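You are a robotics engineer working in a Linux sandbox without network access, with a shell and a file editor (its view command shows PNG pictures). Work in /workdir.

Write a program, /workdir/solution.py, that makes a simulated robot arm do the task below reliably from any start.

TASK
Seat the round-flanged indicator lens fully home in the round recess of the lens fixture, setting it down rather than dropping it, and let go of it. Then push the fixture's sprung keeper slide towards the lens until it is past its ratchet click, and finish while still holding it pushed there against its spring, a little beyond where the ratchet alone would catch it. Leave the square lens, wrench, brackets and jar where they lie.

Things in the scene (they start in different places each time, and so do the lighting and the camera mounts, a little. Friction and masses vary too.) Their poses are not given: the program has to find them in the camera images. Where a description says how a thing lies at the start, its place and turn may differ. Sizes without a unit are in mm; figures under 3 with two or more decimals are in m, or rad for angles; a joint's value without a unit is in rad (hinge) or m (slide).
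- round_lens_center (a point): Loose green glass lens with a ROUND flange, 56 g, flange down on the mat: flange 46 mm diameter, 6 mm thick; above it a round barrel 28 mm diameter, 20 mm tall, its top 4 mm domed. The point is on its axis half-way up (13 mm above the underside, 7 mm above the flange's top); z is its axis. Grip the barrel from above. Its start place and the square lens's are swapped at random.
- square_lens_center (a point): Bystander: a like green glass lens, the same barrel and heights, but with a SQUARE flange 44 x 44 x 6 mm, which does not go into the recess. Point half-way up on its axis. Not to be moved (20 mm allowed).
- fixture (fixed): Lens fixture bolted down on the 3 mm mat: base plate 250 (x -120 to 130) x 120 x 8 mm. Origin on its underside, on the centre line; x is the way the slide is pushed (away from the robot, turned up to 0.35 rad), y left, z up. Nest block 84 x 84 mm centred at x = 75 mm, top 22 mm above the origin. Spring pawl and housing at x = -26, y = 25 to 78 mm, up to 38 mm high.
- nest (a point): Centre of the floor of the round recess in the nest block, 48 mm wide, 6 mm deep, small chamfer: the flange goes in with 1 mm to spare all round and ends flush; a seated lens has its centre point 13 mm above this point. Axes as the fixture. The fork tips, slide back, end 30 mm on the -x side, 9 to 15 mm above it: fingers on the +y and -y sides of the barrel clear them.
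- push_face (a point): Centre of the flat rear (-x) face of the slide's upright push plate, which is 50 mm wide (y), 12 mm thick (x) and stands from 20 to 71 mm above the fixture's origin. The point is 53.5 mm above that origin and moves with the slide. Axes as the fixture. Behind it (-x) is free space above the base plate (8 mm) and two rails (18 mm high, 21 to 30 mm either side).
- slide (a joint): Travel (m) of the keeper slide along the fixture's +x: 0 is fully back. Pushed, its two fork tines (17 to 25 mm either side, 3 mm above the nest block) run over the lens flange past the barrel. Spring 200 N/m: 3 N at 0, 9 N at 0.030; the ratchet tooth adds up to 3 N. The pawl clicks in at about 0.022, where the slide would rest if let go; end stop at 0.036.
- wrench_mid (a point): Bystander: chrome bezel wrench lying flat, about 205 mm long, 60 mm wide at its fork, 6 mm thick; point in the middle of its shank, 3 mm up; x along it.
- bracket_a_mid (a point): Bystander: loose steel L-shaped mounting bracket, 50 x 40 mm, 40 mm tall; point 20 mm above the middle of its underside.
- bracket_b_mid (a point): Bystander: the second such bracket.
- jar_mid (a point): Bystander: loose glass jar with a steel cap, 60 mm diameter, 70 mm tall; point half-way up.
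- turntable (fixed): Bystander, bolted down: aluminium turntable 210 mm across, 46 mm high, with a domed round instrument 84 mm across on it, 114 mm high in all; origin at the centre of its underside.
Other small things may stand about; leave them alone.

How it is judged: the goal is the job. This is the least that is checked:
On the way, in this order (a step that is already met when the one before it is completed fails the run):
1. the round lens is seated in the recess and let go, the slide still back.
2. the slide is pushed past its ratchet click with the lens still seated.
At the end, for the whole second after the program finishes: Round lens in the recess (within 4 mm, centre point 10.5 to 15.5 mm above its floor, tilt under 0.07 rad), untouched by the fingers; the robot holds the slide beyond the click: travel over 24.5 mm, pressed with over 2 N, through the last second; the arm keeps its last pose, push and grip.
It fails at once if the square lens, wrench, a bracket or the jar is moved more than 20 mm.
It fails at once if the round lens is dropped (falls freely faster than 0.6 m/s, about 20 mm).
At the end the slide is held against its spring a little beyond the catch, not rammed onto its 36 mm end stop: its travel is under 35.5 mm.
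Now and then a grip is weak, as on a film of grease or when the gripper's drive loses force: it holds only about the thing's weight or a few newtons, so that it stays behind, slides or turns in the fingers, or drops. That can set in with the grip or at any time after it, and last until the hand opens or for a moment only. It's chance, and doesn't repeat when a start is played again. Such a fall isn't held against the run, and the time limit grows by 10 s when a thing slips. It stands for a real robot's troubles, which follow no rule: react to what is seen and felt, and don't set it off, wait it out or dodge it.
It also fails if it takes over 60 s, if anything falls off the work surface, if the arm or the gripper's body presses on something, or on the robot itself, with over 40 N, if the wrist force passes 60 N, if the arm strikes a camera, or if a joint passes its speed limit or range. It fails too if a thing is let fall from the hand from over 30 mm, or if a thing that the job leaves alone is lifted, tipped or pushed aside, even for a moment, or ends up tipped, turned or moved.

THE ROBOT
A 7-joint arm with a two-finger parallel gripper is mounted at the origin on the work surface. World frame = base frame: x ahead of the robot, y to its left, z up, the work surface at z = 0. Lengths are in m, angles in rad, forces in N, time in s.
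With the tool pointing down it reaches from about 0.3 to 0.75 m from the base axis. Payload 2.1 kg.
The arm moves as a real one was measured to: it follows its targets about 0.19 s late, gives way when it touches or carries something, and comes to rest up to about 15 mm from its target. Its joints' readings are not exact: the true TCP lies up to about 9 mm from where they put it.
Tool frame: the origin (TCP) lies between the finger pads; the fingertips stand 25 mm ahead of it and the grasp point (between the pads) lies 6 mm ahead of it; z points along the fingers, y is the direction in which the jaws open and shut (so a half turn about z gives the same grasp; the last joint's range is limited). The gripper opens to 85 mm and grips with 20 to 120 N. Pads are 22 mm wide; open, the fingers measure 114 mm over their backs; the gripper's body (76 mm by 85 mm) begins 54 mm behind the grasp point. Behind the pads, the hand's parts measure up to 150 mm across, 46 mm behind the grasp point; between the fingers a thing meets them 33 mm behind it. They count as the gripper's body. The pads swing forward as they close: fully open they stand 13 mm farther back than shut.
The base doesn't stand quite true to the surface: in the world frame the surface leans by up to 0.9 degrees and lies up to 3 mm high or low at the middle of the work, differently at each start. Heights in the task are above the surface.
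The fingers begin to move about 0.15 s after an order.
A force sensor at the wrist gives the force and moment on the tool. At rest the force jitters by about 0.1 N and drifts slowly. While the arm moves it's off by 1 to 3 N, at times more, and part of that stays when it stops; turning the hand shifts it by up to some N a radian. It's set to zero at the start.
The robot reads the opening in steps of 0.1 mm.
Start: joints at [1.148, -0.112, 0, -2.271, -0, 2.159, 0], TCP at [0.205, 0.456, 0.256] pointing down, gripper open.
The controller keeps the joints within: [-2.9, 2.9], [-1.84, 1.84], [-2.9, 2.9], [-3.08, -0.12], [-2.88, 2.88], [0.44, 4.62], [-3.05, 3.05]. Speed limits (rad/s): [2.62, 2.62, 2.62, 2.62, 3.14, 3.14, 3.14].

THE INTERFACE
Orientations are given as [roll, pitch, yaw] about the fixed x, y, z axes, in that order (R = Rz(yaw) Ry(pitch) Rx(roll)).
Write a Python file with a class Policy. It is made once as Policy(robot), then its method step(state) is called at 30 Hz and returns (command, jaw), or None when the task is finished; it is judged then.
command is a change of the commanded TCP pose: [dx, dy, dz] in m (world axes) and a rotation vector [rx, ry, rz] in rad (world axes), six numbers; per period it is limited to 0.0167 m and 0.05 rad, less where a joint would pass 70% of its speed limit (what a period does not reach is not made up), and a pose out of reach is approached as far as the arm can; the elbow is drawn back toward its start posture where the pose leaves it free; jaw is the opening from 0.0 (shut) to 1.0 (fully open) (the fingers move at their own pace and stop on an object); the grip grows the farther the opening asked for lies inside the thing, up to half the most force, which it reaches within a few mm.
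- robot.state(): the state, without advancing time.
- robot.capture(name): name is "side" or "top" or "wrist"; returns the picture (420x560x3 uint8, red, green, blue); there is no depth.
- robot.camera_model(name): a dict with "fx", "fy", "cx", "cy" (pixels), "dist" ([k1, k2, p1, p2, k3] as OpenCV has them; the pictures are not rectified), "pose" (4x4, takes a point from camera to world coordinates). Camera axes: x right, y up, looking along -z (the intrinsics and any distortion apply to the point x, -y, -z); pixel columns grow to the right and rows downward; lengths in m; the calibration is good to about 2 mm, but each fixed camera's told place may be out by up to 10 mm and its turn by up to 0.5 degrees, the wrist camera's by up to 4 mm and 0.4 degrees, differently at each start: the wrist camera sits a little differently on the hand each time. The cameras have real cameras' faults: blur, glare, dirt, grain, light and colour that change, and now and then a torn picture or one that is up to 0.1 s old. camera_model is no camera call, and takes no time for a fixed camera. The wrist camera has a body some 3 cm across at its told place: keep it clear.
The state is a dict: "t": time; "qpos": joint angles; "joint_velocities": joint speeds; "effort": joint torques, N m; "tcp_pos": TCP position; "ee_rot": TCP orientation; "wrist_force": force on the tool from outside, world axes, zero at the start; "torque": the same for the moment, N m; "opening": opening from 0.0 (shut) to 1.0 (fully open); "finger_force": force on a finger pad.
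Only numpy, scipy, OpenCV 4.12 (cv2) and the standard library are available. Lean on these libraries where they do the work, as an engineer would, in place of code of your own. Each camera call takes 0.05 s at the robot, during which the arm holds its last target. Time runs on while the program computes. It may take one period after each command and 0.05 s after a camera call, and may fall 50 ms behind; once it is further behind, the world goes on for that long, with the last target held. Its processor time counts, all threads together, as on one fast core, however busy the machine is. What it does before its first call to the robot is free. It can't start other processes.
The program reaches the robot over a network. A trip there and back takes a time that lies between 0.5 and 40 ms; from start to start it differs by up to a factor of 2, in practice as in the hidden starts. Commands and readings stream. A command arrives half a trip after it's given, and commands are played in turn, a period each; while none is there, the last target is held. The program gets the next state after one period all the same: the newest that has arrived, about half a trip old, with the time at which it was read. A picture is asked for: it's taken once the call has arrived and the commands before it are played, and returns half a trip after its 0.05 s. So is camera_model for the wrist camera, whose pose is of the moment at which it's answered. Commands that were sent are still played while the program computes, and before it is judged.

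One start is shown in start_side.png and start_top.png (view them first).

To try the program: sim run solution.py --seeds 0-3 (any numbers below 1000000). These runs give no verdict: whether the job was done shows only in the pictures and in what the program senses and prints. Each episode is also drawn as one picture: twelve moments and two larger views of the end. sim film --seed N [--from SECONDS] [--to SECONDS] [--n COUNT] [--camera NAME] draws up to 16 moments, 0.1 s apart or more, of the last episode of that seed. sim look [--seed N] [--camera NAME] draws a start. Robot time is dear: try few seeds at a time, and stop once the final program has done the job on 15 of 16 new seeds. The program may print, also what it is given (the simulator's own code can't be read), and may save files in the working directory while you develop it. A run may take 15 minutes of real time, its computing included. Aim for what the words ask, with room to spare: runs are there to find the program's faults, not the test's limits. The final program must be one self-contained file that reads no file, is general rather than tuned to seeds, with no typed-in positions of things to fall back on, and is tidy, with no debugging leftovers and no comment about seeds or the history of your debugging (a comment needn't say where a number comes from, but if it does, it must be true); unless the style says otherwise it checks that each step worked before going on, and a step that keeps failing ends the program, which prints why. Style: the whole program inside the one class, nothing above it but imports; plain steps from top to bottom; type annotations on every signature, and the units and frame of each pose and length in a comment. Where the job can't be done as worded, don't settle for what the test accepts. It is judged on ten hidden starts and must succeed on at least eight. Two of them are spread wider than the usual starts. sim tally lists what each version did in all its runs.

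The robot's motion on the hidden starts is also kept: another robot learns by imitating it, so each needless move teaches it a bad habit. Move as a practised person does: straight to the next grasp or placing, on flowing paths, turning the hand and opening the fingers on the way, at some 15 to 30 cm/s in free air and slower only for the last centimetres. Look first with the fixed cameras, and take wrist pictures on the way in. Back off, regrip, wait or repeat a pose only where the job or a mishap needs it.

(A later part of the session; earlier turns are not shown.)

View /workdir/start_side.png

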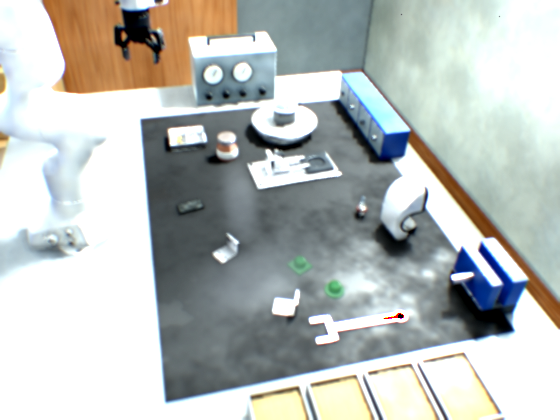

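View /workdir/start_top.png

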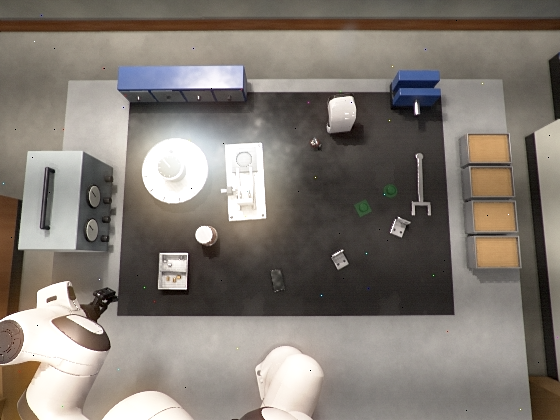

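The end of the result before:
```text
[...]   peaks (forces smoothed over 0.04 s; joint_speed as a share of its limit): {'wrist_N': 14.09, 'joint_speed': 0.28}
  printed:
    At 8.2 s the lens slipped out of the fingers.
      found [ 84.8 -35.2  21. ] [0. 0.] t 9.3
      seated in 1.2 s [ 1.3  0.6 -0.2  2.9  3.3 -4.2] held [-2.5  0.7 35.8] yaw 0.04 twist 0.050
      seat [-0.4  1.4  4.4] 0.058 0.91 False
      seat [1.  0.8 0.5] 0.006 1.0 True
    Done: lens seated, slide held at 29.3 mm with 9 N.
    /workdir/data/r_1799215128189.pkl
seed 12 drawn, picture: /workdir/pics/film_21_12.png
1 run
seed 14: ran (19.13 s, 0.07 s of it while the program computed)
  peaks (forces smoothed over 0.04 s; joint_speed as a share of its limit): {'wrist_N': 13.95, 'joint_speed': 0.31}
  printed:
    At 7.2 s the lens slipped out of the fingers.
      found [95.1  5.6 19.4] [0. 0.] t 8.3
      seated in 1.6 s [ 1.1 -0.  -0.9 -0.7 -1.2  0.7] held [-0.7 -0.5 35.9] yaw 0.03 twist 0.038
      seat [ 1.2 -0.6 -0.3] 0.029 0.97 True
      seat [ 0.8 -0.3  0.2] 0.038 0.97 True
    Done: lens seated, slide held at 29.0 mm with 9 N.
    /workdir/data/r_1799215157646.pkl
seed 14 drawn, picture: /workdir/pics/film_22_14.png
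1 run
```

```bash
cd /workdir; cp solution.py dev/v2_solution.py; cat > solution.py <<'E'
from collections import deque
from typing import Any, Callable, Generator, Iterator, Optional

import cv2
import numpy as np
from numpy.typing import ArrayLike
from scipy.optimize import least_squares
from scipy.spatial.transform import Rotation


class Policy:
    """Seats the round lens in the fixture's recess, then pushes and holds the keeper slide.

    Lengths are in m, angles in rad, forces in N and times in s, unless a comment says otherwise.
    A "hand pose" is [x, y, z, roll - pi, pitch, yaw] of the TCP in the world frame.
    A thing's "frame" is the 4x4 matrix that takes its own coordinates to the world frame.
    The lens frame has its origin in the middle of the flange's underside, and z up the barrel.
    The steps are generators: each `yield` lets one control period pass. `run` lists them in order.
    """

    # Motion.
    PERIOD = 1 / 30  # s, one command
    BLEND = 0.30  # s, the aim is averaged over this time, which rounds the path's corners
    LAG = 0.23  # s, from a command to the arm's reading
    FAST = 0.26  # m/s, in free air
    TURN = 1.2  # rad/s, of the hand
    BUMP = 30.0  # N, at the wrist: the hand has run into something

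    # Hand. Openings are shares of the full 85 mm.
    TIP = 0.0245  # m, tool z of the fingertips when nearly shut
    JAW_CLEAR = 0.62  # 12 mm of room on either side of the barrel
    JAW_GRIP = 0.10  # well inside the barrel, so the fingers close up if the lens is lost
    BARREL = (0.17, 0.37)  # openings that mean the barrel is between the pads

    # Lens frame, m.
    GRIP_HEIGHT = 0.0115  # z of the fingertips on the barrel
    RINGS = np.array([[0.0227, 0.006], [0.0138, 0.022], [0.010, 0.0243]])  # (radius, z) of flange, barrel, dome

    # Fixture frame, m.
    NEST = np.array([0.075, 0.0, 0.016])  # middle of the recess's floor
    HOP_Z = 0.095  # z of the fingertips when they cross the push plate
    PUSH_Z = 0.046  # z of the fingertips when they push it
    TOUCH_X = -0.088  # x of the TCP about where the shut fingers meet it, slide back
    TRAVEL = 0.0295  # of the slide at the end: the catch is at 0.022, the end stop at 0.036
    EDGES = [  # fixture frame, mm, the +y half: from, to, direction of the brighter side, number of samples
        ((-117, 60, 8), (127, 60, 8), (0, -1), 36),  # base plate, side
        ((-120, 2, 8), (-120, 57, 8), (1, 0), 8),  # base plate, rear
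        ((130, 2, 8), (130, 42, 8), (-1, 0), 8),  # base plate, front
        ((37, 42, 22), (108, 42, 22), (0, 1), 14),  # nest block, side
        ((117, 2, 22), (117, 39, 22), (1, 0), 8),  # nest block, front
        ((45, 19, 31), (45, 23, 31), (-1, 0), 6),  # fork tine, tip
        ((35, 25, 31), (43, 25, 31), (0, -1), 3),  # fork tine, side
    ]

    # World frame, m.
    MAT = 0.003  # z of the mat's top
    CARRY = 0.088  # of the carried flange over the mat: above the push plate, the jar and small things
    MAP_CORNER = np.array([0.20, -0.52])  # (x, y) of the first cell of the maps of the work surface
    MAP_CELL = 0.002  # side of a cell
    MAP_SIZE = (520, 350)  # cells along y and along x

    def __init__(self, robot: Any) -> None:
        self.robot = robot
        self.state = robot.state()
        self.forces = deque([self.state["wrist_force"]], maxlen=15)  # N, world axes
        self.clock, self.dt, self.last_look = 0.0, self.PERIOD, -1.0  # s

        self.jaw = 1.0
        self.aim = self.hand_pose(self.state)  # hand pose that the steps steer
        self.sent = self.aim.copy()  # hand pose that the commands so far add up to
        self.trail = deque([np.r_[self.clock, self.aim]], maxlen=45)  # past (time, aim)
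        self.trim = np.zeros(6)  # m and rad, world: added to the aim to cancel the arm's sag and friction
        self.trim_rate = np.ones(6)  # how briskly the trim may change, per axis; 0 freezes it

        self.wrist = robot.camera_model("wrist")
        self.mount = np.linalg.inv(self.hand_frame(self.aim)) @ self.wrist["pose"]  # m, camera to tool frame
        self.fixture = self.lens = self.square = np.eye(4)  # frames, m; set by the survey
        self.clutter = np.zeros(self.MAP_SIZE[::-1], np.float32)  # map; set by the survey
        self.grip_yaw = self.fixture_yaw = 0.0  # rad, world: the hand's yaw at the lens and at the fixture
        self.fixture_reach = 0.035  # m, world x and y: how far round its frame the fixture is sought
        self.lean = 0.0  # rad, how far from upright the loose lens may be
        self.held = np.zeros(3)  # m, tool frame: the gripped lens's origin
        self.grip_depth = 0.0  # m, its tool z at the moment of the grip
        self.lens_fixes, self.fixture_fixes, self.held_fixes = (deque(maxlen=3) for _ in range(3))
        self.felt_home = False
        self.seat_votes: list[bool] = []
        self.steps = self.run()

    def step(self, state: dict) -> Optional[tuple[np.ndarray, float]]:
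        self.dt = float(np.clip(state["t"] - self.state["t"], 0.5 * self.PERIOD, 3 * self.PERIOD))
        self.clock += self.dt
        self.state = state
        self.forces.append(state["wrist_force"])
        try:
            next(self.steps)
        except StopIteration:
            return None
        except RuntimeError as reason:
            print(f"Stopped: {reason}.")
            return None
        return self.servo(), self.jaw

    # ------------------------------------------------------------------ the job

    def run(self) -> Iterator[None]:
        self.survey()
        yield from self.fly_to_lens()
        for _ in range(4):
            trouble = yield from self.grip_lens()
            trouble = trouble or (yield from self.carry_lens())
            trouble = trouble or (yield from self.seat_lens())
            trouble = trouble or (yield from self.let_go())
            if not trouble:
                break
            print(f"At {self.state['t']:.1f} s {trouble}.")
            yield from self.find_lens_again()
            if (yield from self.lies_in_recess()):
                break
        else:
            raise RuntimeError("the lens is not seated after four tries")
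        yield from self.go_behind_slide()
        yield from self.meet_slide()
        yield from self.push_slide()

    def survey(self) -> None:
        """Finds the fixture and both lenses with the fixed cameras."""
        top, side = self.robot.camera_model("top"), self.robot.camera_model("side")
        picture = np.mean([self.robot.capture("top") for _ in range(4)], axis=0, dtype=np.float32)
        self.fixture = self.find_fixture(picture, top)
        self.fixture_yaw = self.heading(self.fixture)
        self.clutter = self.clutter_map(picture, top)

        # A patch that is green in the side view as well is a lens rather than a flare.
        from_side = self.green_map(self.robot.capture("side").astype(np.float32), side)
        backing = np.maximum(cv2.dilate(from_side, np.ones((31, 31))), 2.0)
        spots = self.peaks(self.green_map(picture, top) * np.sqrt(backing), 2)  # m, world
        spots.sort(key=lambda spot: self.cornerness(picture, top, spot))
        self.lens, self.square = (self.frame(np.r_[spot, self.MAT]) for spot in spots)

    def fly_to_lens(self) -> Iterator[None]:
        """Flies over the round lens, setting the fingers on the way, and checks it with the wrist camera."""
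        self.jaw, self.grip_yaw = self.JAW_CLEAR, self.clear_yaw()
        seen_from_top = self.lens[:3, 3].copy()  # m, world
        yield from self.move(lambda: self.short_of(self.over_lens(0.125), self.aim, 0.06), self.FAST, self.watch_lens)
        yield from self.move(lambda: self.over_lens(0.08), 0.2, self.watch_lens)
        if not (yield from self.wait(lambda: len(self.lens_fixes) > 0, 1.2, self.watch_lens)):
            yield from self.find_lens_again()
        shift = self.lens[:3, 3] - seen_from_top  # m, world: the top camera's error, much the same nearby
        if np.linalg.norm(shift) < 0.045:
            self.fixture, self.square = (self.frame(shift) @ thing for thing in (self.fixture, self.square))

    def grip_lens(self) -> Generator[None, None, str]:
        """Comes down round the barrel and closes the fingers. Returns what went wrong, or ''."""

        def at_grip(raised: float) -> bool:
            miss = self.state["tcp_pos"] - self.over_lens(raised)[:3]  # m, world
            return bool(np.hypot(*miss[:2]) < 0.004 and -0.0015 < miss[2] < 0.003)

        yield from self.move(lambda: self.over_lens(0.035), 0.15, self.watch_lens)
        yield from self.move(lambda: self.over_lens(0.012), 0.06, self.watch_lens)
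        for raised in (0.0, 0.005):  # m, lens z: a second, higher try if the pads catch the flange
            self.jaw = self.JAW_CLEAR
            yield from self.move(lambda: self.over_lens(raised), 0.03, self.watch_lens)
            yield from self.wait(lambda: at_grip(raised) or self.force()[2] > 12.0, 2.5)
            if not at_grip(raised):
                return "the hand could not get down round the lens"
            self.jaw = self.JAW_GRIP
            if (yield from self.wait(lambda: self.state["opening"] < self.BARREL[1], 0.9)):
                break
        else:
            return "the fingers closed on something wider than the barrel"
        yield from self.wait(lambda: self.state["finger_force"] > 15.0, 0.25)
        self.held = self.apply(np.linalg.inv(self.hand_frame(self.hand_pose(self.state))), self.lens[:3, 3])
        self.grip_depth = self.held[2]
        self.held_fixes.clear()
        return "" if self.holding() else "the fingers closed on nothing"

    def carry_lens(self) -> Generator[None, None, str]:
        """Lifts the lens and brings it over the recess in one arc. Returns what went wrong, or ''."""
        start = self.aim.copy()  # hand pose
        level = self.over_nest(self.CARRY - self.NEST[2])[2]  # m, world z of the TCP while carrying

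        def at_height(pose: np.ndarray, z: float) -> np.ndarray:  # hand pose; m, world z
            return np.r_[pose[:2], z, pose[3:]]

        # Legs are (hand pose, speed in m/s). A lens that lies by the recess needs only a small lift.
        if np.linalg.norm((self.over_nest(0.0) - start)[:2]) > 0.06:
            legs = [
                (lambda: at_height(start, level - 0.02), 0.2),
                (lambda: at_height(self.short_of(start, self.over_nest(0.0), 0.03), level), self.FAST),
                (lambda: at_height(self.short_of(self.over_nest(0.0), start, 0.04), level), self.FAST),
                (lambda: self.over_nest(0.05), 0.15),
            ]
        else:
            legs = [(lambda: at_height(start, self.over_nest(0.035)[2]), 0.1)]
        for goal, speed in legs + [(lambda: self.over_nest(0.026), 0.07)]:
            for _ in self.move(goal, speed, self.watch_carry):
                if not self.holding():
                    return "the lens slipped out of the fingers"
                yield
        if not (yield from self.wait(lambda: len(self.fixture_fixes) > 1, 2.0, self.watch_carry)):
            raise RuntimeError("the wrist camera does not show the fixture")
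        return ""

    def seat_lens(self) -> Generator[None, None, str]:
        """Sets the lens down lightly, sliding it in if it meets the rim. Returns what went wrong, or ''."""
        yield from self.move(lambda: self.over_nest(0.008), 0.028, self.watch_carry)
        unloaded = np.median(self.forces, axis=0)[2]  # N, world z
        self.trim_rate[2] = 0.0
        deadline, touched, home = self.clock + 7.0, np.inf, 0
        while home < 3 and self.clock < deadline and self.holding():
            press = self.force()[2] - unloaded  # N
            height = self.state["tcp_pos"][2] - self.over_nest(0.0)[2]  # m, of the flange over the floor
            home = home + 1 if press > 2.5 and height < 0.003 else 0
            if press > 2.0 and height < 0.015:
                touched = min(touched, self.clock)
                self.trim_rate[:2] = 1.8  # there is the rim's friction to overcome as well

            # Steer for the middle; a lens that still stays on the rim is slid round a spiral.
            stuck = max(self.clock - touched - 1.5, 0.0)  # s
            spiral = min(0.0015 * stuck, 0.004) * np.array([np.cos(3.5 * stuck), np.sin(3.5 * stuck)])  # m, world
            wanted = 4.5 if height < 0.009 else 8.0  # N; higher up, a small force is just the sensor's drift
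            sink = np.clip(0.004 * (wanted - press), -0.01, 0.02) * self.dt  # m, world z
            goal = self.over_nest(-0.02)
            self.aim = np.r_[goal[:2] + spiral, max(self.aim[2] - sink, goal[2]), goal[3:]]
            yield from self.tick(self.watch_carry)
        self.trim_rate[:] = 1.0
        self.felt_home = home >= 3
        if not self.holding():
            return "the lens slipped out of the fingers"
        if touched == np.inf:
            raise RuntimeError("the lens could not be set down on the fixture")
        return ""

    def let_go(self) -> Generator[None, None, str]:
        """Opens the fingers, rises towards the slide and looks at the seat. Returns what went wrong, or ''."""
        self.aim = np.r_[self.state["tcp_pos"] + [0.0, 0.0, 0.004], self.aim[3:]]  # takes the press off
        self.jaw = self.JAW_CLEAR
        self.trim_rate[:] = 0.0
        if not (yield from self.wait(lambda: self.state["opening"] > self.BARREL[1], 1.5)):
            raise RuntimeError("the fingers do not open")
        self.trim_rate[:] = 1.0
        self.seat_votes.clear()
        yield from self.move(lambda: self.over_fixture(0.070, 0.070), 0.18)
        yield from self.move(lambda: self.over_fixture(-0.02, self.HOP_Z), 0.2, self.watch_seat)
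        yield from self.wait(lambda: any(self.seat_votes) or len(self.seat_votes) > 3, 1.0, self.watch_seat)
        seated = any(self.seat_votes) if self.seat_votes else self.felt_home
        return "" if seated else "the lens is not lying flat in the recess"

    def go_behind_slide(self) -> Iterator[None]:
        """Hops over the push plate, shutting the fingers, and comes down behind it."""
        behind = self.TOUCH_X - 0.019  # m, fixture x
        yield from self.move(lambda: self.over_fixture(-0.02, self.HOP_Z), 0.2)
        self.jaw = 0.0
        yield from self.move(lambda: self.over_fixture(behind, self.HOP_Z), 0.2, self.watch_fixture)
        yield from self.move(lambda: self.over_fixture(behind, self.PUSH_Z + 0.02), 0.15, self.watch_fixture)
        yield from self.move(lambda: self.over_fixture(behind + 0.009, self.PUSH_Z), 0.08, self.watch_fixture)

    def meet_slide(self) -> Iterator[None]:
        """Moves forward until the pads feel the push plate."""
        unloaded = np.median(self.forces, axis=0)  # N, world axes

        def near() -> bool:
            x, _, z = self.to_fixture(self.state["tcp_pos"])  # m, fixture frame
            return bool(x > self.TOUCH_X - 0.012 and z - self.TIP < self.PUSH_Z + 0.015)

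        def watch_until_near() -> None:
            if not near():
                self.watch_fixture()

        for _ in self.move(lambda: self.over_fixture(self.TOUCH_X + 0.035, self.PUSH_Z), 0.03, watch_until_near):
            if near() and (self.pad_push() > 1.5 or (unloaded - self.force()) @ self.fixture[:3, 0] > 5.0):
                return
            yield
        raise RuntimeError("the fingers did not meet the push plate")

    def push_slide(self) -> Iterator[None]:
        """Pushes the slide past the click and holds it at the wanted travel, counted from the touch."""
        touch = self.state["tcp_pos"]  # m, world
        ahead = self.fixture[:3, 0]  # unit vector, world
        deadline = self.clock + 9.0  # s

        def travel() -> float:  # m, fixture x
            return float((self.state["tcp_pos"] - touch) @ ahead)

        def advance(speed: float) -> Iterator[None]:  # m/s, fixture x
            if self.clock > deadline:
                raise RuntimeError(f"the slide is stuck at a travel of {1000 * travel():.0f} mm")
            self.aim[:3] += ahead * speed * self.dt
            yield from self.tick()

        # The arm is a soft spring: it winds up on the ratchet's tooth, so it is eased off as the slide jumps.
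        self.trim_rate[:] = 0.0
        hardest = 0.0  # N
        while travel() < 0.020 and not (travel() > 0.013 and self.pad_push() < hardest - 2.0):
            hardest = max(hardest, self.pad_push())
            yield from advance(1.3 * (self.TRAVEL - travel()))
        self.trim[:3] -= 0.0035 * ahead
        calm = self.clock + 0.4  # s
        while self.clock < calm:
            yield from advance(0.0)
        while not -0.0025 < travel() - self.TRAVEL < 0.003:
            yield from advance(0.012 * np.sign(self.TRAVEL - travel()))

        push = max(self.pad_push(), -self.force() @ ahead)  # N
        if push < 3.0:
            raise RuntimeError("the slide does not press back on the fingers")
        print(f"Done: lens seated, slide held at {1000 * travel():.1f} mm with {push:.0f} N.")

    # ------------------------------------------------------------------ after a mishap

    def find_lens_again(self) -> Iterator[None]:
        """Stops, looks for the lens, from higher up if need be, and moves over it."""
        stop = np.r_[self.blended(0.0)[:3], 0.0, 0.0, self.aim[5]]  # hand pose
        self.aim, self.jaw, self.lean = stop.copy(), self.JAW_CLEAR, 0.2
        self.lens_fixes.clear()
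        for height in (0.10, 0.17, 0.28):  # m, world z of the TCP
            yield from self.move(lambda: np.r_[stop[:2], max(stop[2], height), stop[3:]], 0.2)
            yield from self.wait(lambda: self.state["opening"] > 0.55 and self.state["tcp_pos"][2] > height - 0.02, 1.0)
            if (yield from self.wait(lambda: len(self.lens_fixes) > 1, 1.0, self.watch_surface)):
                break
        else:
            raise RuntimeError("the round lens is nowhere to be seen standing on its flange")
        if self.lens[2, 2] == 1.0:
            self.lean = 0.0
        self.grip_yaw = self.clear_yaw()
        if np.linalg.norm(self.lens[:2, 3] - self.aim[:2]) > 0.02:
            above = max(self.aim[2], 0.125)  # m, world z of the TCP: fingertips higher than the push plate
            yield from self.move(lambda: np.r_[self.aim[:2], above, self.aim[3:]], 0.2)
            yield from self.move(lambda: self.over_lens(0.08), 0.2, self.watch_lens)

    def lies_in_recess(self) -> Generator[None, None, bool]:
        """Whether the lens has come to lie flat in the recess by itself."""
        self.seat_votes.clear()
        if not self.lean and np.linalg.norm((self.to_fixture(self.lens[:3, 3]) - self.NEST)[:2]) < 0.006:
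            yield from self.wait(lambda: len(self.seat_votes) > 1, 1.0, self.watch_seat)
        return self.seat_votes == [True, True]

    # ------------------------------------------------------------------ where the hand goes

    def over_lens(self, height: float) -> np.ndarray:
        """Hand pose `height` (m, lens z) above the grip on the loose lens's barrel."""
        x, y, z = Rotation.from_euler("z", -self.grip_yaw).apply(self.lens[:3, 2])
        tcp = self.apply(self.lens, np.array([0.0, 0.0, self.GRIP_HEIGHT + self.TIP + height]))  # m, world
        return np.r_[tcp, -np.arcsin(y), np.arctan2(x, z), self.grip_yaw]

    def over_nest(self, height: float) -> np.ndarray:
        """Hand pose that holds the flange's underside `height` (m, world z) above the recess's floor."""
        turn = np.array([0.0, 0.0, self.fixture_yaw])  # rad, world
        lens = self.apply(self.hand_frame(np.r_[0.0, 0.0, 0.0, turn]), self.held)  # m, world axes, from the TCP
        return np.r_[self.apply(self.fixture, self.NEST) + [0.0, 0.0, height] - lens, turn]

    def over_fixture(self, x: float, z: float) -> np.ndarray:
        """Hand pose with the fingertips at (x, 0, z) (m, fixture frame)."""
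        return np.r_[self.apply(self.fixture, np.array([x, 0.0, z + self.TIP])), 0.0, 0.0, self.fixture_yaw]

    @staticmethod
    def short_of(pose: np.ndarray, other: np.ndarray, length: float) -> np.ndarray:
        """A hand pose moved `length` (m, world x and y) towards another, and turned a little towards it."""
        way = other - pose
        return pose + np.r_[way[:2] * length / max(np.linalg.norm(way[:2]), length), 0.0, 0.2 * way[3:]]

    def clear_yaw(self) -> float:
        """Hand yaw (rad, world) near the fixture's that keeps the fingers clear of the lens's neighbours."""
        if np.all(np.abs(self.to_fixture(self.lens[:3, 3])[:2]) < [0.13, 0.06]):
            return self.fixture_yaw
        x, y = np.meshgrid(np.linspace(-0.022, 0.022, 12), np.linspace(-0.064, 0.064, 65))  # m, tool frame
        room = np.clip((0.072 - np.abs(y)) / 0.02, 0.0, 1.0) * (np.abs(y) > 0.032)  # what the fingers need

        def cost(yaw: float) -> float:
            spots = complex(*(self.lens[:2, 3] - self.MAP_CORNER)) + (x + 1j * y) * np.exp(1j * yaw)  # m, map
            clutter = self.sample(self.clutter, np.dstack([spots.imag, spots.real]) / self.MAP_CELL)
            return float(np.sum(room * clutter) + 20.0 * abs(yaw - self.fixture_yaw))

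        return float(min(self.fixture_yaw + np.linspace(-1.2, 1.2, 25), key=cost))

    # ------------------------------------------------------------------ moving and feeling

    def move(
        self, goal: Callable[[], np.ndarray], speed: float, watch: Optional[Callable[[], None]] = None
    ) -> Iterator[None]:
        """Runs the aim at `speed` (m/s) to a hand pose, which `watch` may correct on the way."""
        arrived = False
        while not arrived:
            gap = goal() - self.aim  # m and rad, world
            time_left = max(np.linalg.norm(gap[:3]) / speed, np.linalg.norm(gap[3:]) / self.TURN, self.dt)
            self.aim = self.aim + gap * self.dt / time_left
            arrived = time_left <= self.dt
            yield from self.tick(watch)

    def wait(
        self, done: Callable[[], bool], patience: float, watch: Optional[Callable[[], None]] = None
    ) -> Generator[None, None, bool]:
        """Keeps the aim until `done`, for at most `patience` (s). Returns whether it came about."""
        deadline = self.clock + patience
        while not done() and self.clock < deadline:
            yield from self.tick(watch)
        return bool(done())

    def tick(self, watch: Optional[Callable[[], None]] = None) -> Iterator[None]:
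        """Lets a period pass, stops at a collision, and calls `watch` if a wrist picture is due."""
        yield
        if np.linalg.norm(self.force()) > self.BUMP:
            raise RuntimeError("the hand has run into something")
        if watch and self.clock - self.last_look > 0.2:
            watch()

    def servo(self) -> np.ndarray:
        """The command (m and rad, world axes) that makes the arm follow the blended aim."""
        self.trail.append(np.r_[self.clock, self.aim])
        wanted, due = self.blended(0.0), self.blended(self.LAG)  # hand poses
        speed = np.linalg.norm((wanted - due)[:3]) / self.LAG  # m/s; at speed, errors are mostly just lag
        error = self.trim_rate * (due - self.hand_pose(self.state)) / (1.0 + (speed / 0.07) ** 2)
        limit = np.repeat([0.025, 0.1], 3)  # m and rad, world
        self.trim = np.clip(self.trim + 2.5 * self.dt * error, -limit, limit)
        change = wanted + self.trim + 0.3 * error - self.sent  # m and rad, world; kept within a period's limits
        change /= max(1.0, np.linalg.norm(change[:3]) / 0.0165, np.linalg.norm(change[3:]) / 0.048)
        turn = self.hand_frame(self.sent + change)[:3, :3] @ self.hand_frame(self.sent)[:3, :3].T
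        self.sent = self.sent + change
        return np.r_[change[:3], Rotation.from_matrix(turn).as_rotvec()]

    def blended(self, age: float) -> np.ndarray:
        """The aim (a hand pose) averaged over the blend time that ended `age` (s) ago."""
        times, *axes = np.array(self.trail).T
        window = self.clock - age - np.linspace(0.0, self.BLEND, 10)
        return np.array([np.interp(window, times, axis).mean() for axis in axes])

    def force(self) -> np.ndarray:
        """Wrist force (N, world axes) over the last three periods."""
        return np.mean(list(self.forces)[-3:], axis=0)

    def pad_push(self) -> float:
        """Force (N) on both pads together, when the shut fingers push on something."""
        return 2.0 * self.state["finger_force"]

    def holding(self) -> bool:
        """Whether the closed fingers still have the barrel between them."""
        return self.state["opening"] > self.BARREL[0]

    # ------------------------------------------------------------------ the wrist camera

    def look(self) -> tuple[np.ndarray, dict]:
        """A wrist picture and its camera model, with the hand's frame and opening at that moment."""
        before = self.robot.state()
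        picture = self.robot.capture("wrist").astype(np.float32)
        after = self.robot.state()
        self.last_look = self.clock
        back = min(1.0, 0.05 / max(after["t"] - before["t"], 1e-3))  # it is taken as the call's 0.05 s begin
        hand = self.hand_frame(back * self.hand_pose(before) + (1.0 - back) * self.hand_pose(after))
        return picture, dict(self.wrist, pose=hand @ self.mount, hand=hand, opening=after["opening"])

    def watch_lens(self) -> None:
        """Corrects the place of the loose lens, and turns to the other lens if that is the round one."""
        if np.linalg.norm(self.state["tcp_pos"][:2] - self.lens[:2, 3]) > 0.17:
            return
        picture, camera = self.look()
        first, second = self.lens, self.square  # frames
        if self.lens_fixes:
            self.fix_lens(picture, camera, first)
        elif self.fix_lens(picture, camera, first) or self.fix_lens(picture, camera, second):
            if np.linalg.norm((self.lens - second)[:2, 3]) < np.linalg.norm((self.lens - first)[:2, 3]):
                self.square, self.grip_yaw = first, self.clear_yaw()

    def watch_surface(self) -> None:
        """Looks for the round lens among all that is green in the wrist camera's view."""
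        picture, camera = self.look()
        if self.lens_fixes and self.fix_lens(picture, camera, self.lens):
            return
        self.lens_fixes.clear()
        for spot in self.peaks(self.green_map(picture, camera), 3):  # m, world
            if np.linalg.norm(spot - self.square[:2, 3]) > 0.035:
                if self.fix_lens(picture, camera, self.frame(np.r_[spot, self.MAT + 0.01])):
                    return

    def watch_carry(self) -> None:
        """Near the recess, measures the fixture and the lens in the hand in the same picture."""
        if np.linalg.norm((self.to_fixture(self.state["tcp_pos"]) - self.NEST)[:2]) > 0.115:
            return
        picture, camera = self.look()
        self.fix_fixture(picture, camera)
        guess = camera["hand"] @ self.frame(self.held, (np.pi, 0.0, 0.0))  # frame
        lens, share = self.fit_lens(picture, camera, guess, reach=0.01, lean=0.0, wall=0.0035, least=25)
        if share > 0.6:
            # The picture gives the direction well but the distance only roughly, so the depth stays
            # as it was at the grip unless the lens has clearly slid in the fingers.
            eye = self.mount[:3, 3]  # m, tool frame
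            seen = self.apply(np.linalg.inv(camera["hand"]), lens[:3, 3])  # m, tool frame
            depth = np.clip(self.grip_depth, seen[2] - 0.0013, seen[2] + 0.0013)  # m, tool z
            self.held_fixes.append(eye + (seen - eye) * (depth - eye[2]) / (seen - eye)[2])
            self.held = np.median(self.held_fixes, axis=0)

    def watch_seat(self) -> None:
        """Once the fingers are above the lens, votes on whether it lies flat on the recess's floor."""
        if self.to_fixture(self.state["tcp_pos"])[2] - self.TIP < 0.036:
            return
        picture, camera = self.look()
        fixture = self.fix_fixture(picture, camera)  # frame
        guess = fixture @ self.frame(self.NEST)  # frame
        lens, share = self.fit_lens(picture, camera, guess, reach=0.012, lean=0.1, wall=0.003, least=50)
        if share > 0.7:
            x, y, z = self.apply(np.linalg.inv(fixture), lens[:3, 3]) - self.NEST  # m, fixture frame
            lean = np.linalg.norm(np.cross(lens[:3, 2], fixture[:3, 2]))  # rad
            self.seat_votes.append(bool(np.hypot(x, y) < 0.0025 and z < 0.003 and lean < 0.065))

    def watch_fixture(self) -> None:
        """Corrects the fixture's frame."""
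        self.fix_fixture(*self.look())

    def fix_lens(self, picture: np.ndarray, camera: dict, guess: np.ndarray) -> bool:
        """Corrects the loose lens's frame if a picture shows a round lens near the frame `guess`."""
        reach = 0.02 if self.lens_fixes else 0.045  # m, world x and y
        lens, share = self.fit_lens(picture, camera, guess, reach, self.lean, wall=0.005, least=50)
        if self.lean and share > 0.2:  # the outline itself changes with the lean, so fit it afresh
            lens, share = self.fit_lens(picture, camera, lens, 0.004, self.lean, wall=0.005, least=50)
        if share < 0.75:
            return False
        self.lens_fixes.append(np.r_[lens[:3, 3], np.cross([0.0, 0.0, 1.0], lens[:3, 2])])
        position, tilt = np.split(np.median(self.lens_fixes, axis=0), 2)  # m and rad, world
        self.lens = self.frame(position, tilt if np.linalg.norm(tilt) > 0.06 else np.zeros(3))
        return True

    def fix_fixture(self, picture: np.ndarray, camera: dict) -> np.ndarray:
        """Corrects the fixture's frame from a wrist picture. Returns the frame as this picture shows it.

        The hand's yaw reading is off by some degrees. So the fixture's frame keeps the heading that the
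        top camera gave it, and the heading seen here becomes the yaw that lines the hand up with it.
        """
        heading, tcp = self.heading(self.fixture), camera["hand"][:3, 3]  # rad and m, world
        level = self.frame(self.fixture[:3, 3], (0.0, 0.0, heading))
        guess = self.turned(level, tcp, (0.0, 0.0, self.fixture_yaw - heading))
        seen, share = self.fit_fixture(picture, camera, guess, self.fixture_reach)
        self.fixture_reach = 0.014 if share > 0.8 else 0.03
        if share < 0.65:
            return self.turned(self.fixture, tcp, (0.0, 0.0, self.fixture_yaw - heading))
        fixture = self.turned(seen, tcp, (0.0, 0.0, heading - self.heading(seen)))
        angles = Rotation.from_matrix(fixture[:3, :3]).as_euler("xyz")  # rad, world
        self.fixture_fixes.append(np.r_[self.apply(fixture, self.NEST), angles, self.heading(seen)])
        fix = np.median(self.fixture_fixes, axis=0)  # m and rad, world: the nest, the angles, the hand's yaw
        self.fixture = self.frame(fix[:3], Rotation.from_euler("xyz", fix[3:6]).as_rotvec()) @ self.frame(-self.NEST)
        self.fixture_yaw = float(fix[6])
        return seen

    # ------------------------------------------------------------------ fitting outlines to pictures

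    def fit_fixture(
        self, picture: np.ndarray, camera: dict, guess: np.ndarray, reach: float
    ) -> tuple[np.ndarray, float]:
        """Fits the fixture's edges; see `fit_edges`."""
        points = np.vstack([np.linspace(a, b, n) for a, b, _, n in self.EDGES]) / 1000  # m, fixture frame
        bright = np.vstack([np.tile([*side, 0.0], (n, 1)) for _, _, side, n in self.EDGES])
        points, bright = (np.vstack([half, half * [1, -1, 1]]) for half in (points, bright))
        doubt = np.array([0.02, 0.02, 0.01, 0.02, 0.02, 0.05, 0.5])
        gray = cv2.cvtColor(picture, cv2.COLOR_RGB2GRAY)
        return self.fit_edges(gray, camera, guess, points, bright, reach, doubt, least=40)

    def fit_lens(
        self, picture: np.ndarray, camera: dict, guess: np.ndarray, reach: float, lean: float, wall: float, least: int
    ) -> tuple[np.ndarray, float]:
        """Fits the round lens's outline; see `fit_edges`.

        `lean` (rad) is how far it may be tilted from the guess, and `wall` (m, lens z) is how much of the
        flange's side shows green.
        """
        eye = self.apply(np.linalg.inv(guess), camera["pose"][:3, 3])  # m, lens frame
        angles = np.linspace(0.0, 2 * np.pi, 72, endpoint=False)
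        out = np.c_[np.cos(angles), np.sin(angles), np.zeros(72)]
        radius, height = np.vstack([self.RINGS[0] - [0.0, wall], self.RINGS]).T  # m, lens frame
        outermost = np.argmax((radius - (out @ eye)[:, None]) / (eye[2] - height), axis=1)
        points = radius[outermost, None] * out + np.outer(height[outermost], [0.0, 0.0, 1.0])  # m, lens frame
        doubt = np.array([0.02, 0.02, 0.01, lean + 1e-4, lean + 1e-4, 1e-4, 0.01])
        return self.fit_edges(self.greenness(picture), camera, guess, points, -out, reach, doubt, least)

    def fit_edges(
        self, channel: np.ndarray, camera: dict, guess: np.ndarray, points: np.ndarray, bright: np.ndarray,
        reach: float, doubt: np.ndarray, least: int,
    ) -> tuple[np.ndarray, float]:
        """Fits a thing's edges to a picture. Returns its frame and the share of visible edge points that fit.

        `points` (m) and `bright` (directions to their brighter side) are in the thing's own frame. It is
        sought within `reach` (m, world x and y) of the frame `guess`. `doubt` is the spread of the unknowns:
        three shifts (m) and three turns (rad) in world axes, and the bloom of bright areas (pixels).
        Fewer than `least` visible points lower the share.
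        """

        def changed(change: np.ndarray) -> np.ndarray:
            return self.frame(change[:3]) @ self.turned(guess, guess[:3, 3], change[3:6])

        def pixels(change: np.ndarray, nudge: ArrayLike = 0.0) -> np.ndarray:
            return self.project(camera, self.apply(changed(change), points + nudge))

        # Each edge's normal in the picture, and how the edge moves along it with each unknown.
        change = np.zeros(7)
        start = pixels(change)
        along = pixels(change, 1e-3 * np.cross(bright, [0.0, 0.0, 1.0])) - start
        normal = along[:, ::-1] * [1, -1] / np.linalg.norm(along, axis=1, keepdims=True)
        normal *= np.sign(np.sum(normal * (pixels(change, 1e-3 * bright) - start), axis=1, keepdims=True))
        flow = np.stack([(pixels(1e-3 * unit) - start) / 1e-3 for unit in np.eye(6)], axis=-1)
        jacobian = np.c_[np.einsum("nk,nkj->nj", normal, flow), -np.ones(len(points))]
        clear = self.clear_view(camera)

        # Coarse: the level shift that puts the most contrast across the edges.
        soft = cv2.GaussianBlur(channel, (0, 0), 2.5)
        shifts = np.mgrid[-reach:reach + 1e-6:0.002, -reach:reach + 1e-6:0.002].reshape(2, -1)  # m, world
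        where = start[:, None] + (flow[:, :, :2] @ shifts).transpose(0, 2, 1)
        rise = self.sample(soft, where + 2 * normal[:, None]) - self.sample(soft, where - 2 * normal[:, None])
        contrast = np.sign(rise) * np.sqrt(np.abs(rise)) * self.sample(clear, where)
        change[:2] = shifts[:, np.argmax(contrast.sum(axis=0))]

        # Fine: robust least squares on the nearest edges, over narrowing spans.
        sharp = cv2.GaussianBlur(channel, (0, 0), 0.9)
        for span in (10, 5, 3):  # pixels
            here = pixels(change)
            seen = self.sample(clear, here[None])[0] > 0.99
            if seen.sum() < least / 2:
                return guess, 0.0
            offset, strength = self.nearest_edges(sharp, here, normal, span)
            usable = seen & (strength > max(0.8, 0.15 * np.percentile(strength[seen], 75)))
            rows = np.vstack([jacobian[usable] * doubt, np.eye(7)])
            targets = np.r_[(offset + jacobian[:, :6] @ change[:6])[usable], np.zeros(7)]
            fit = least_squares(
                lambda x: rows @ x - targets, change / doubt, lambda x: rows,
                loss="cauchy", f_scale=0.25 * span, x_scale="jac", ftol=1e-4, max_nfev=12,
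            )
            change = fit.x * doubt
        return changed(change), float(np.sum(np.abs(fit.fun[:-7]) < 1.3) / max(seen.sum(), least))

    def nearest_edges(
        self, channel: np.ndarray, places: np.ndarray, normals: np.ndarray, span: int
    ) -> tuple[np.ndarray, np.ndarray]:
        """Offset (pixels) and steepness of the best rising edge within `span` (pixels) along each normal."""
        offsets = np.arange(-span - 1, span + 1.1, 0.5)
        profile = self.sample(channel, places[:, None] + offsets[None, :, None] * normals[:, None])
        rise = profile[:, 2:] - profile[:, :-2]
        peak = 1 + np.argmax((rise * np.exp(-0.5 * (offsets[1:-1] / span) ** 2))[:, 1:-1], axis=1)
        before, top, after = (rise[np.arange(len(rise)), peak + k] for k in (-1, 0, 1))
        between = np.clip(0.5 * (after - before) / np.maximum(2 * top - before - after, 1e-6), -1.0, 1.0)
        return offsets[peak + 1] + 0.5 * between, top

    def clear_view(self, camera: dict) -> np.ndarray:
        """Mask of a picture: 1 where neither its border nor, for the wrist camera, the fingers are in the way."""
        clear = np.pad(np.ones((412, 552), np.float32), 4)
        if "hand" not in camera:
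            return clear
        face = 0.0425 * camera["opening"] - 0.003  # m, tool y of a pad's face, less a margin
        tip = 0.026 - 0.013 * camera["opening"] ** 3  # m, tool z
        parts = [  # m, tool frame: x range and (y, z) outline of a finger's pad and of its links
            ((-0.009, 0.014), ((face, tip), (face + 0.008, tip), (face + 0.018, -0.015), (face, -0.03))),
            ((-0.016, 0.0), ((face, tip - 0.04), (face + 0.025, tip - 0.038), (0.08, -0.04), (face, -0.05))),
        ]
        for xs, outline in parts:
            for side in (-1, 1):
                corners = np.array([(x, side * y, z) for x in xs for y, z in outline])  # m, tool frame
                pixels = self.project(camera, self.apply(camera["hand"], corners))
                cv2.fillConvexPoly(clear, cv2.convexHull(pixels.round().astype(np.int32)), 0)
        return clear

    # ------------------------------------------------------------------ maps of the work surface

    def surface_map(self, image: np.ndarray, camera: dict, height: float) -> np.ndarray:
        """An image laid on the level plane at `height` (m, world z); rows run along x and columns along y."""
        cell, (x, y) = self.MAP_CELL, self.MAP_CORNER
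        plane = np.array([[0.0, cell, x], [cell, 0.0, y], [0.0, 0.0, height], [0.0, 0.0, 1.0]])
        rays = (np.diag([1, -1, -1, 1]) @ np.linalg.inv(camera["pose"]) @ plane)[:3]
        maps = cv2.initUndistortRectifyMap(
            self.intrinsics(camera), camera["dist"], np.linalg.inv(rays), np.eye(3), self.MAP_SIZE, cv2.CV_32FC1
        )
        return cv2.remap(image, *maps, cv2.INTER_LINEAR)

    def find_fixture(self, picture: np.ndarray, camera: dict) -> np.ndarray:
        """The fixture's frame, from the bright 250 x 120 mm rectangle of its base plate."""
        gray = self.surface_map(cv2.cvtColor(picture, cv2.COLOR_RGB2GRAY), camera, self.MAT + 0.008)
        view = cv2.pyrDown(np.log(gray + 20.0))  # cells of 4 mm
        size = view.shape[::-1]
        best, fixture = 0.0, np.eye(4)
        for yaw in np.arange(-0.66, 0.67, 0.03):  # rad, world
            turn = cv2.getRotationMatrix2D((size[0] / 2, size[1] / 2), -np.degrees(yaw), 1.0)
            turned = cv2.warpAffine(view, turn, size, borderMode=cv2.BORDER_REPLICATE)
            across, along = cv2.Sobel(turned, -1, 1, 0), cv2.Sobel(turned, -1, 0, 1)
            strength = cv2.magnitude(across, along) + 0.3
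            long, short = cv2.blur(across / strength, (1, 61)), cv2.blur(along / strength, (29, 1))
            sides = [np.roll(long, 15, 1), -np.roll(long, -15, 1), np.roll(short, 30, 0), -np.roll(short, -32, 0)]
            _, score, _, cell = cv2.minMaxLoc((np.mean(sides, axis=0) + np.min(sides, axis=0)) / 2)
            if score > best:
                column, row = cv2.invertAffineTransform(turn) @ [*cell, 1]
                origin = self.MAP_CORNER + 2 * self.MAP_CELL * np.array([row, column])  # m, world
                best, fixture = score, self.frame(np.r_[origin, self.MAT], (0.0, 0.0, yaw))
        if best < 0.45:
            raise RuntimeError("the top camera does not show the fixture")
        yaw = self.heading(self.fit_fixture(picture, camera, fixture, 0.004)[0])  # rad, world
        return self.frame(fixture[:3, 3], (0.0, 0.0, yaw))

    def green_map(self, picture: np.ndarray, camera: dict) -> np.ndarray:
        """Map that peaks at green patches of a lens's size."""
        green = self.greenness(picture)
        view = self.surface_map(green - np.median(green[::4, ::4]), camera, self.MAT + 0.006)
        return cv2.GaussianBlur(view, (0, 0), 5) - cv2.GaussianBlur(view, (0, 0), 11)

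    def clutter_map(self, picture: np.ndarray, camera: dict) -> np.ndarray:
        """Map that is 1 on the outlines of things and 0 on the bare mat."""
        gray = self.surface_map(cv2.cvtColor(picture, cv2.COLOR_RGB2GRAY), camera, self.MAT + 0.015)
        view = cv2.GaussianBlur(np.log(gray + 20.0), (0, 0), 1.5)
        slope = cv2.magnitude(cv2.Sobel(view, -1, 1, 0), cv2.Sobel(view, -1, 0, 1))
        return np.clip(slope / 0.3 - 1.0, 0.0, 1.0)

    def peaks(self, scores: np.ndarray, count: int) -> list[np.ndarray]:
        """The (x, y) (m, world) of a map's highest peaks, at least 40 mm apart."""
        spots = []
        for _ in range(count):
            cell = cv2.minMaxLoc(scores)[3]
            cv2.circle(scores, cell, 20, 0, -1)
            spots.append(self.MAP_CORNER + self.MAP_CELL * np.array(cell[::-1]))
        return spots

    def cornerness(self, picture: np.ndarray, camera: dict, spot: np.ndarray) -> float:
        """Four-fold part of the outline of the lens at `spot` (m, world): near 0 if round, near 0.1 if square."""
        offsets = np.mgrid[-40:41, -40:41].reshape(2, -1).T / 1000  # m, world x and y
        where = self.project(camera, np.c_[spot + offsets, np.full(len(offsets), self.MAT + 0.005)])
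        patch = self.sample(self.greenness(picture), where[None])[0]
        ray = offsets @ [1, 1j]
        patch -= np.median(patch[abs(ray) > 0.033])
        patch /= max(np.median(patch[abs(ray) < 0.019]), 1.0)
        ring = np.exp(-(((abs(ray) - 0.0245) / 0.004) ** 2))
        return float(abs(np.sum(ring * patch * np.exp(4j * np.angle(ray)))) / ring.sum())

    # ------------------------------------------------------------------ pictures and geometry

    @staticmethod
    def greenness(picture: np.ndarray) -> np.ndarray:
        """Green less the mean of red and blue, which white glare leaves nearly unchanged."""
        return cv2.transform(picture, np.array([[-0.5, 1.0, -0.5]]))

    @staticmethod
    def sample(image: np.ndarray, where: np.ndarray) -> np.ndarray:
        """An image's values at a grid of (column, row) places."""
        return cv2.remap(image, where.astype(np.float32), None, cv2.INTER_LINEAR, borderMode=cv2.BORDER_REPLICATE)

    @staticmethod
    def intrinsics(camera: dict) -> np.ndarray:
        """OpenCV's camera matrix (pixels)."""
        return np.array([[camera["fx"], 0.0, camera["cx"]], [0.0, camera["fy"], camera["cy"]], [0.0, 0.0, 1.0]])

    def project(self, camera: dict, points: np.ndarray) -> np.ndarray:
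        """Pixels (column, row) of points (m, world)."""
        ahead = self.apply(np.linalg.inv(camera["pose"]), points) * [1, -1, -1]  # m, OpenCV's camera axes
        return cv2.projectPoints(ahead, np.zeros(3), np.zeros(3), self.intrinsics(camera), camera["dist"])[0][:, 0]

    def to_fixture(self, point: np.ndarray) -> np.ndarray:
        """A point (m, world) in the fixture frame (m)."""
        return self.apply(np.linalg.inv(self.fixture), point)

    @staticmethod
    def apply(frame: np.ndarray, points: np.ndarray) -> np.ndarray:
        """Points (m) taken through a 4x4 transform."""
        return points @ frame[:3, :3].T + frame[:3, 3]

    @staticmethod
    def frame(position: np.ndarray, turn: ArrayLike = (0.0, 0.0, 0.0)) -> np.ndarray:
        """4x4 transform from a position (m) and a rotation vector (rad), both in the outer frame."""
        frame = np.eye(4)
        frame[:3, :3], frame[:3, 3] = cv2.Rodrigues(np.array(turn, float))[0], position
        return frame

    def turned(self, frame: np.ndarray, pivot: np.ndarray, turn: ArrayLike) -> np.ndarray:
        """A frame turned about a point (m, world) by a rotation vector (rad, world axes)."""
        return self.frame(pivot, turn) @ self.frame(-pivot) @ frame

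    @staticmethod
    def heading(frame: np.ndarray) -> float:
        """Yaw (rad, world) of a frame's x axis."""
        return float(np.arctan2(frame[1, 0], frame[0, 0]))

    @staticmethod
    def hand_pose(state: dict) -> np.ndarray:
        """The hand pose (m and rad, world) that a state reports."""
        roll, pitch, yaw = state["ee_rot"]
        return np.r_[state["tcp_pos"], roll % (2 * np.pi) - np.pi, pitch, yaw]

    def hand_frame(self, pose: np.ndarray) -> np.ndarray:
        """The tool's frame at a hand pose (m and rad, world)."""
        return self.frame(pose[:3], Rotation.from_euler("xyz", pose[3:] + [np.pi, 0.0, 0.0]).as_rotvec())
E
cat > dev/cmp.py <<'E'
from u import *
import sys,time; sys.path.insert(0,'.')
from solution import Policy
P=Policy.__new__(Policy); R={}
for f in sorted(glob.glob('data/r_*')):
    L,V,C,mount,wrist=pickle.load(open(f,'rb'))
    for v in V:
        c=v['cam']
        if 'hand' not in c: continue
        im=C[v['i']][1].astype('f4'); t=time.process_time()
        if v['n']>150: k='fix'; p,s=P.fit_fixture(im,c,v['guess'],.03); d=P.apply(p,P.NEST)-P.apply(v['pose'],P.NEST)
        elif c['opening']<.35: k='held'; p,s=P.fit_lens(im,c,v['guess'],.01,0,.0035,25); d=p[:3,3]-v['pose'][:3,3]
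        elif v['t']<5: k='lens'; p,s=P.fit_lens(im,c,v['guess'],.045,0,.005,50); d=p[:3,3]-v['pose'][:3,3]
        else: continue
        R.setdefault(k,[]).append([*(d*1e3),s,v['share'],(time.process_time()-t)*1e3])
for k,r in R.items():
    r=np.array(r); g=r[:,4]>.75; print(k,len(r),'diff rms',r[g,:3].std(0),'max',abs(r[g,:3]).max(0),'share new/old',r[g,3].mean(),r[g,4].mean(),'min new',r[g,3].min(),'new good where old bad',((r[:,3]>.75)&~g).sum(),'ms',r[:,5].mean(),r[:,5].max())
E
OMP_NUM_THREADS=1 python3 dev/cmp.py; awk 'length>120{print FILENAME":"FNR}' solution.py
```

```text
lens 70 diff rms [0.0999 0.0734 0.2032] max [0.3655 0.3823 0.793 ] share new/old 0.985609278567025 0.9852809957387423 min new 0.86 new good where old bad 0 ms 12.88256139999999 21.169227999999983
fix 233 diff rms [0.0554 0.1281 0.5347] max [0.5656 1.2219 4.4014] share new/old 0.9105863743051184 0.9103504466614865 min new 0.7586206896551724 new good where old bad 0 ms 14.796843901287565 18.240809999999996
held 152 diff rms [0.0521 0.0268 0.095 ] max [0.2206 0.086  0.3952] share new/old 0.9651529856002637 0.9657891276840118 min new 0.7755102040816326 new good where old bad 0 ms 5.7898071710526375 7.250520000000371
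```

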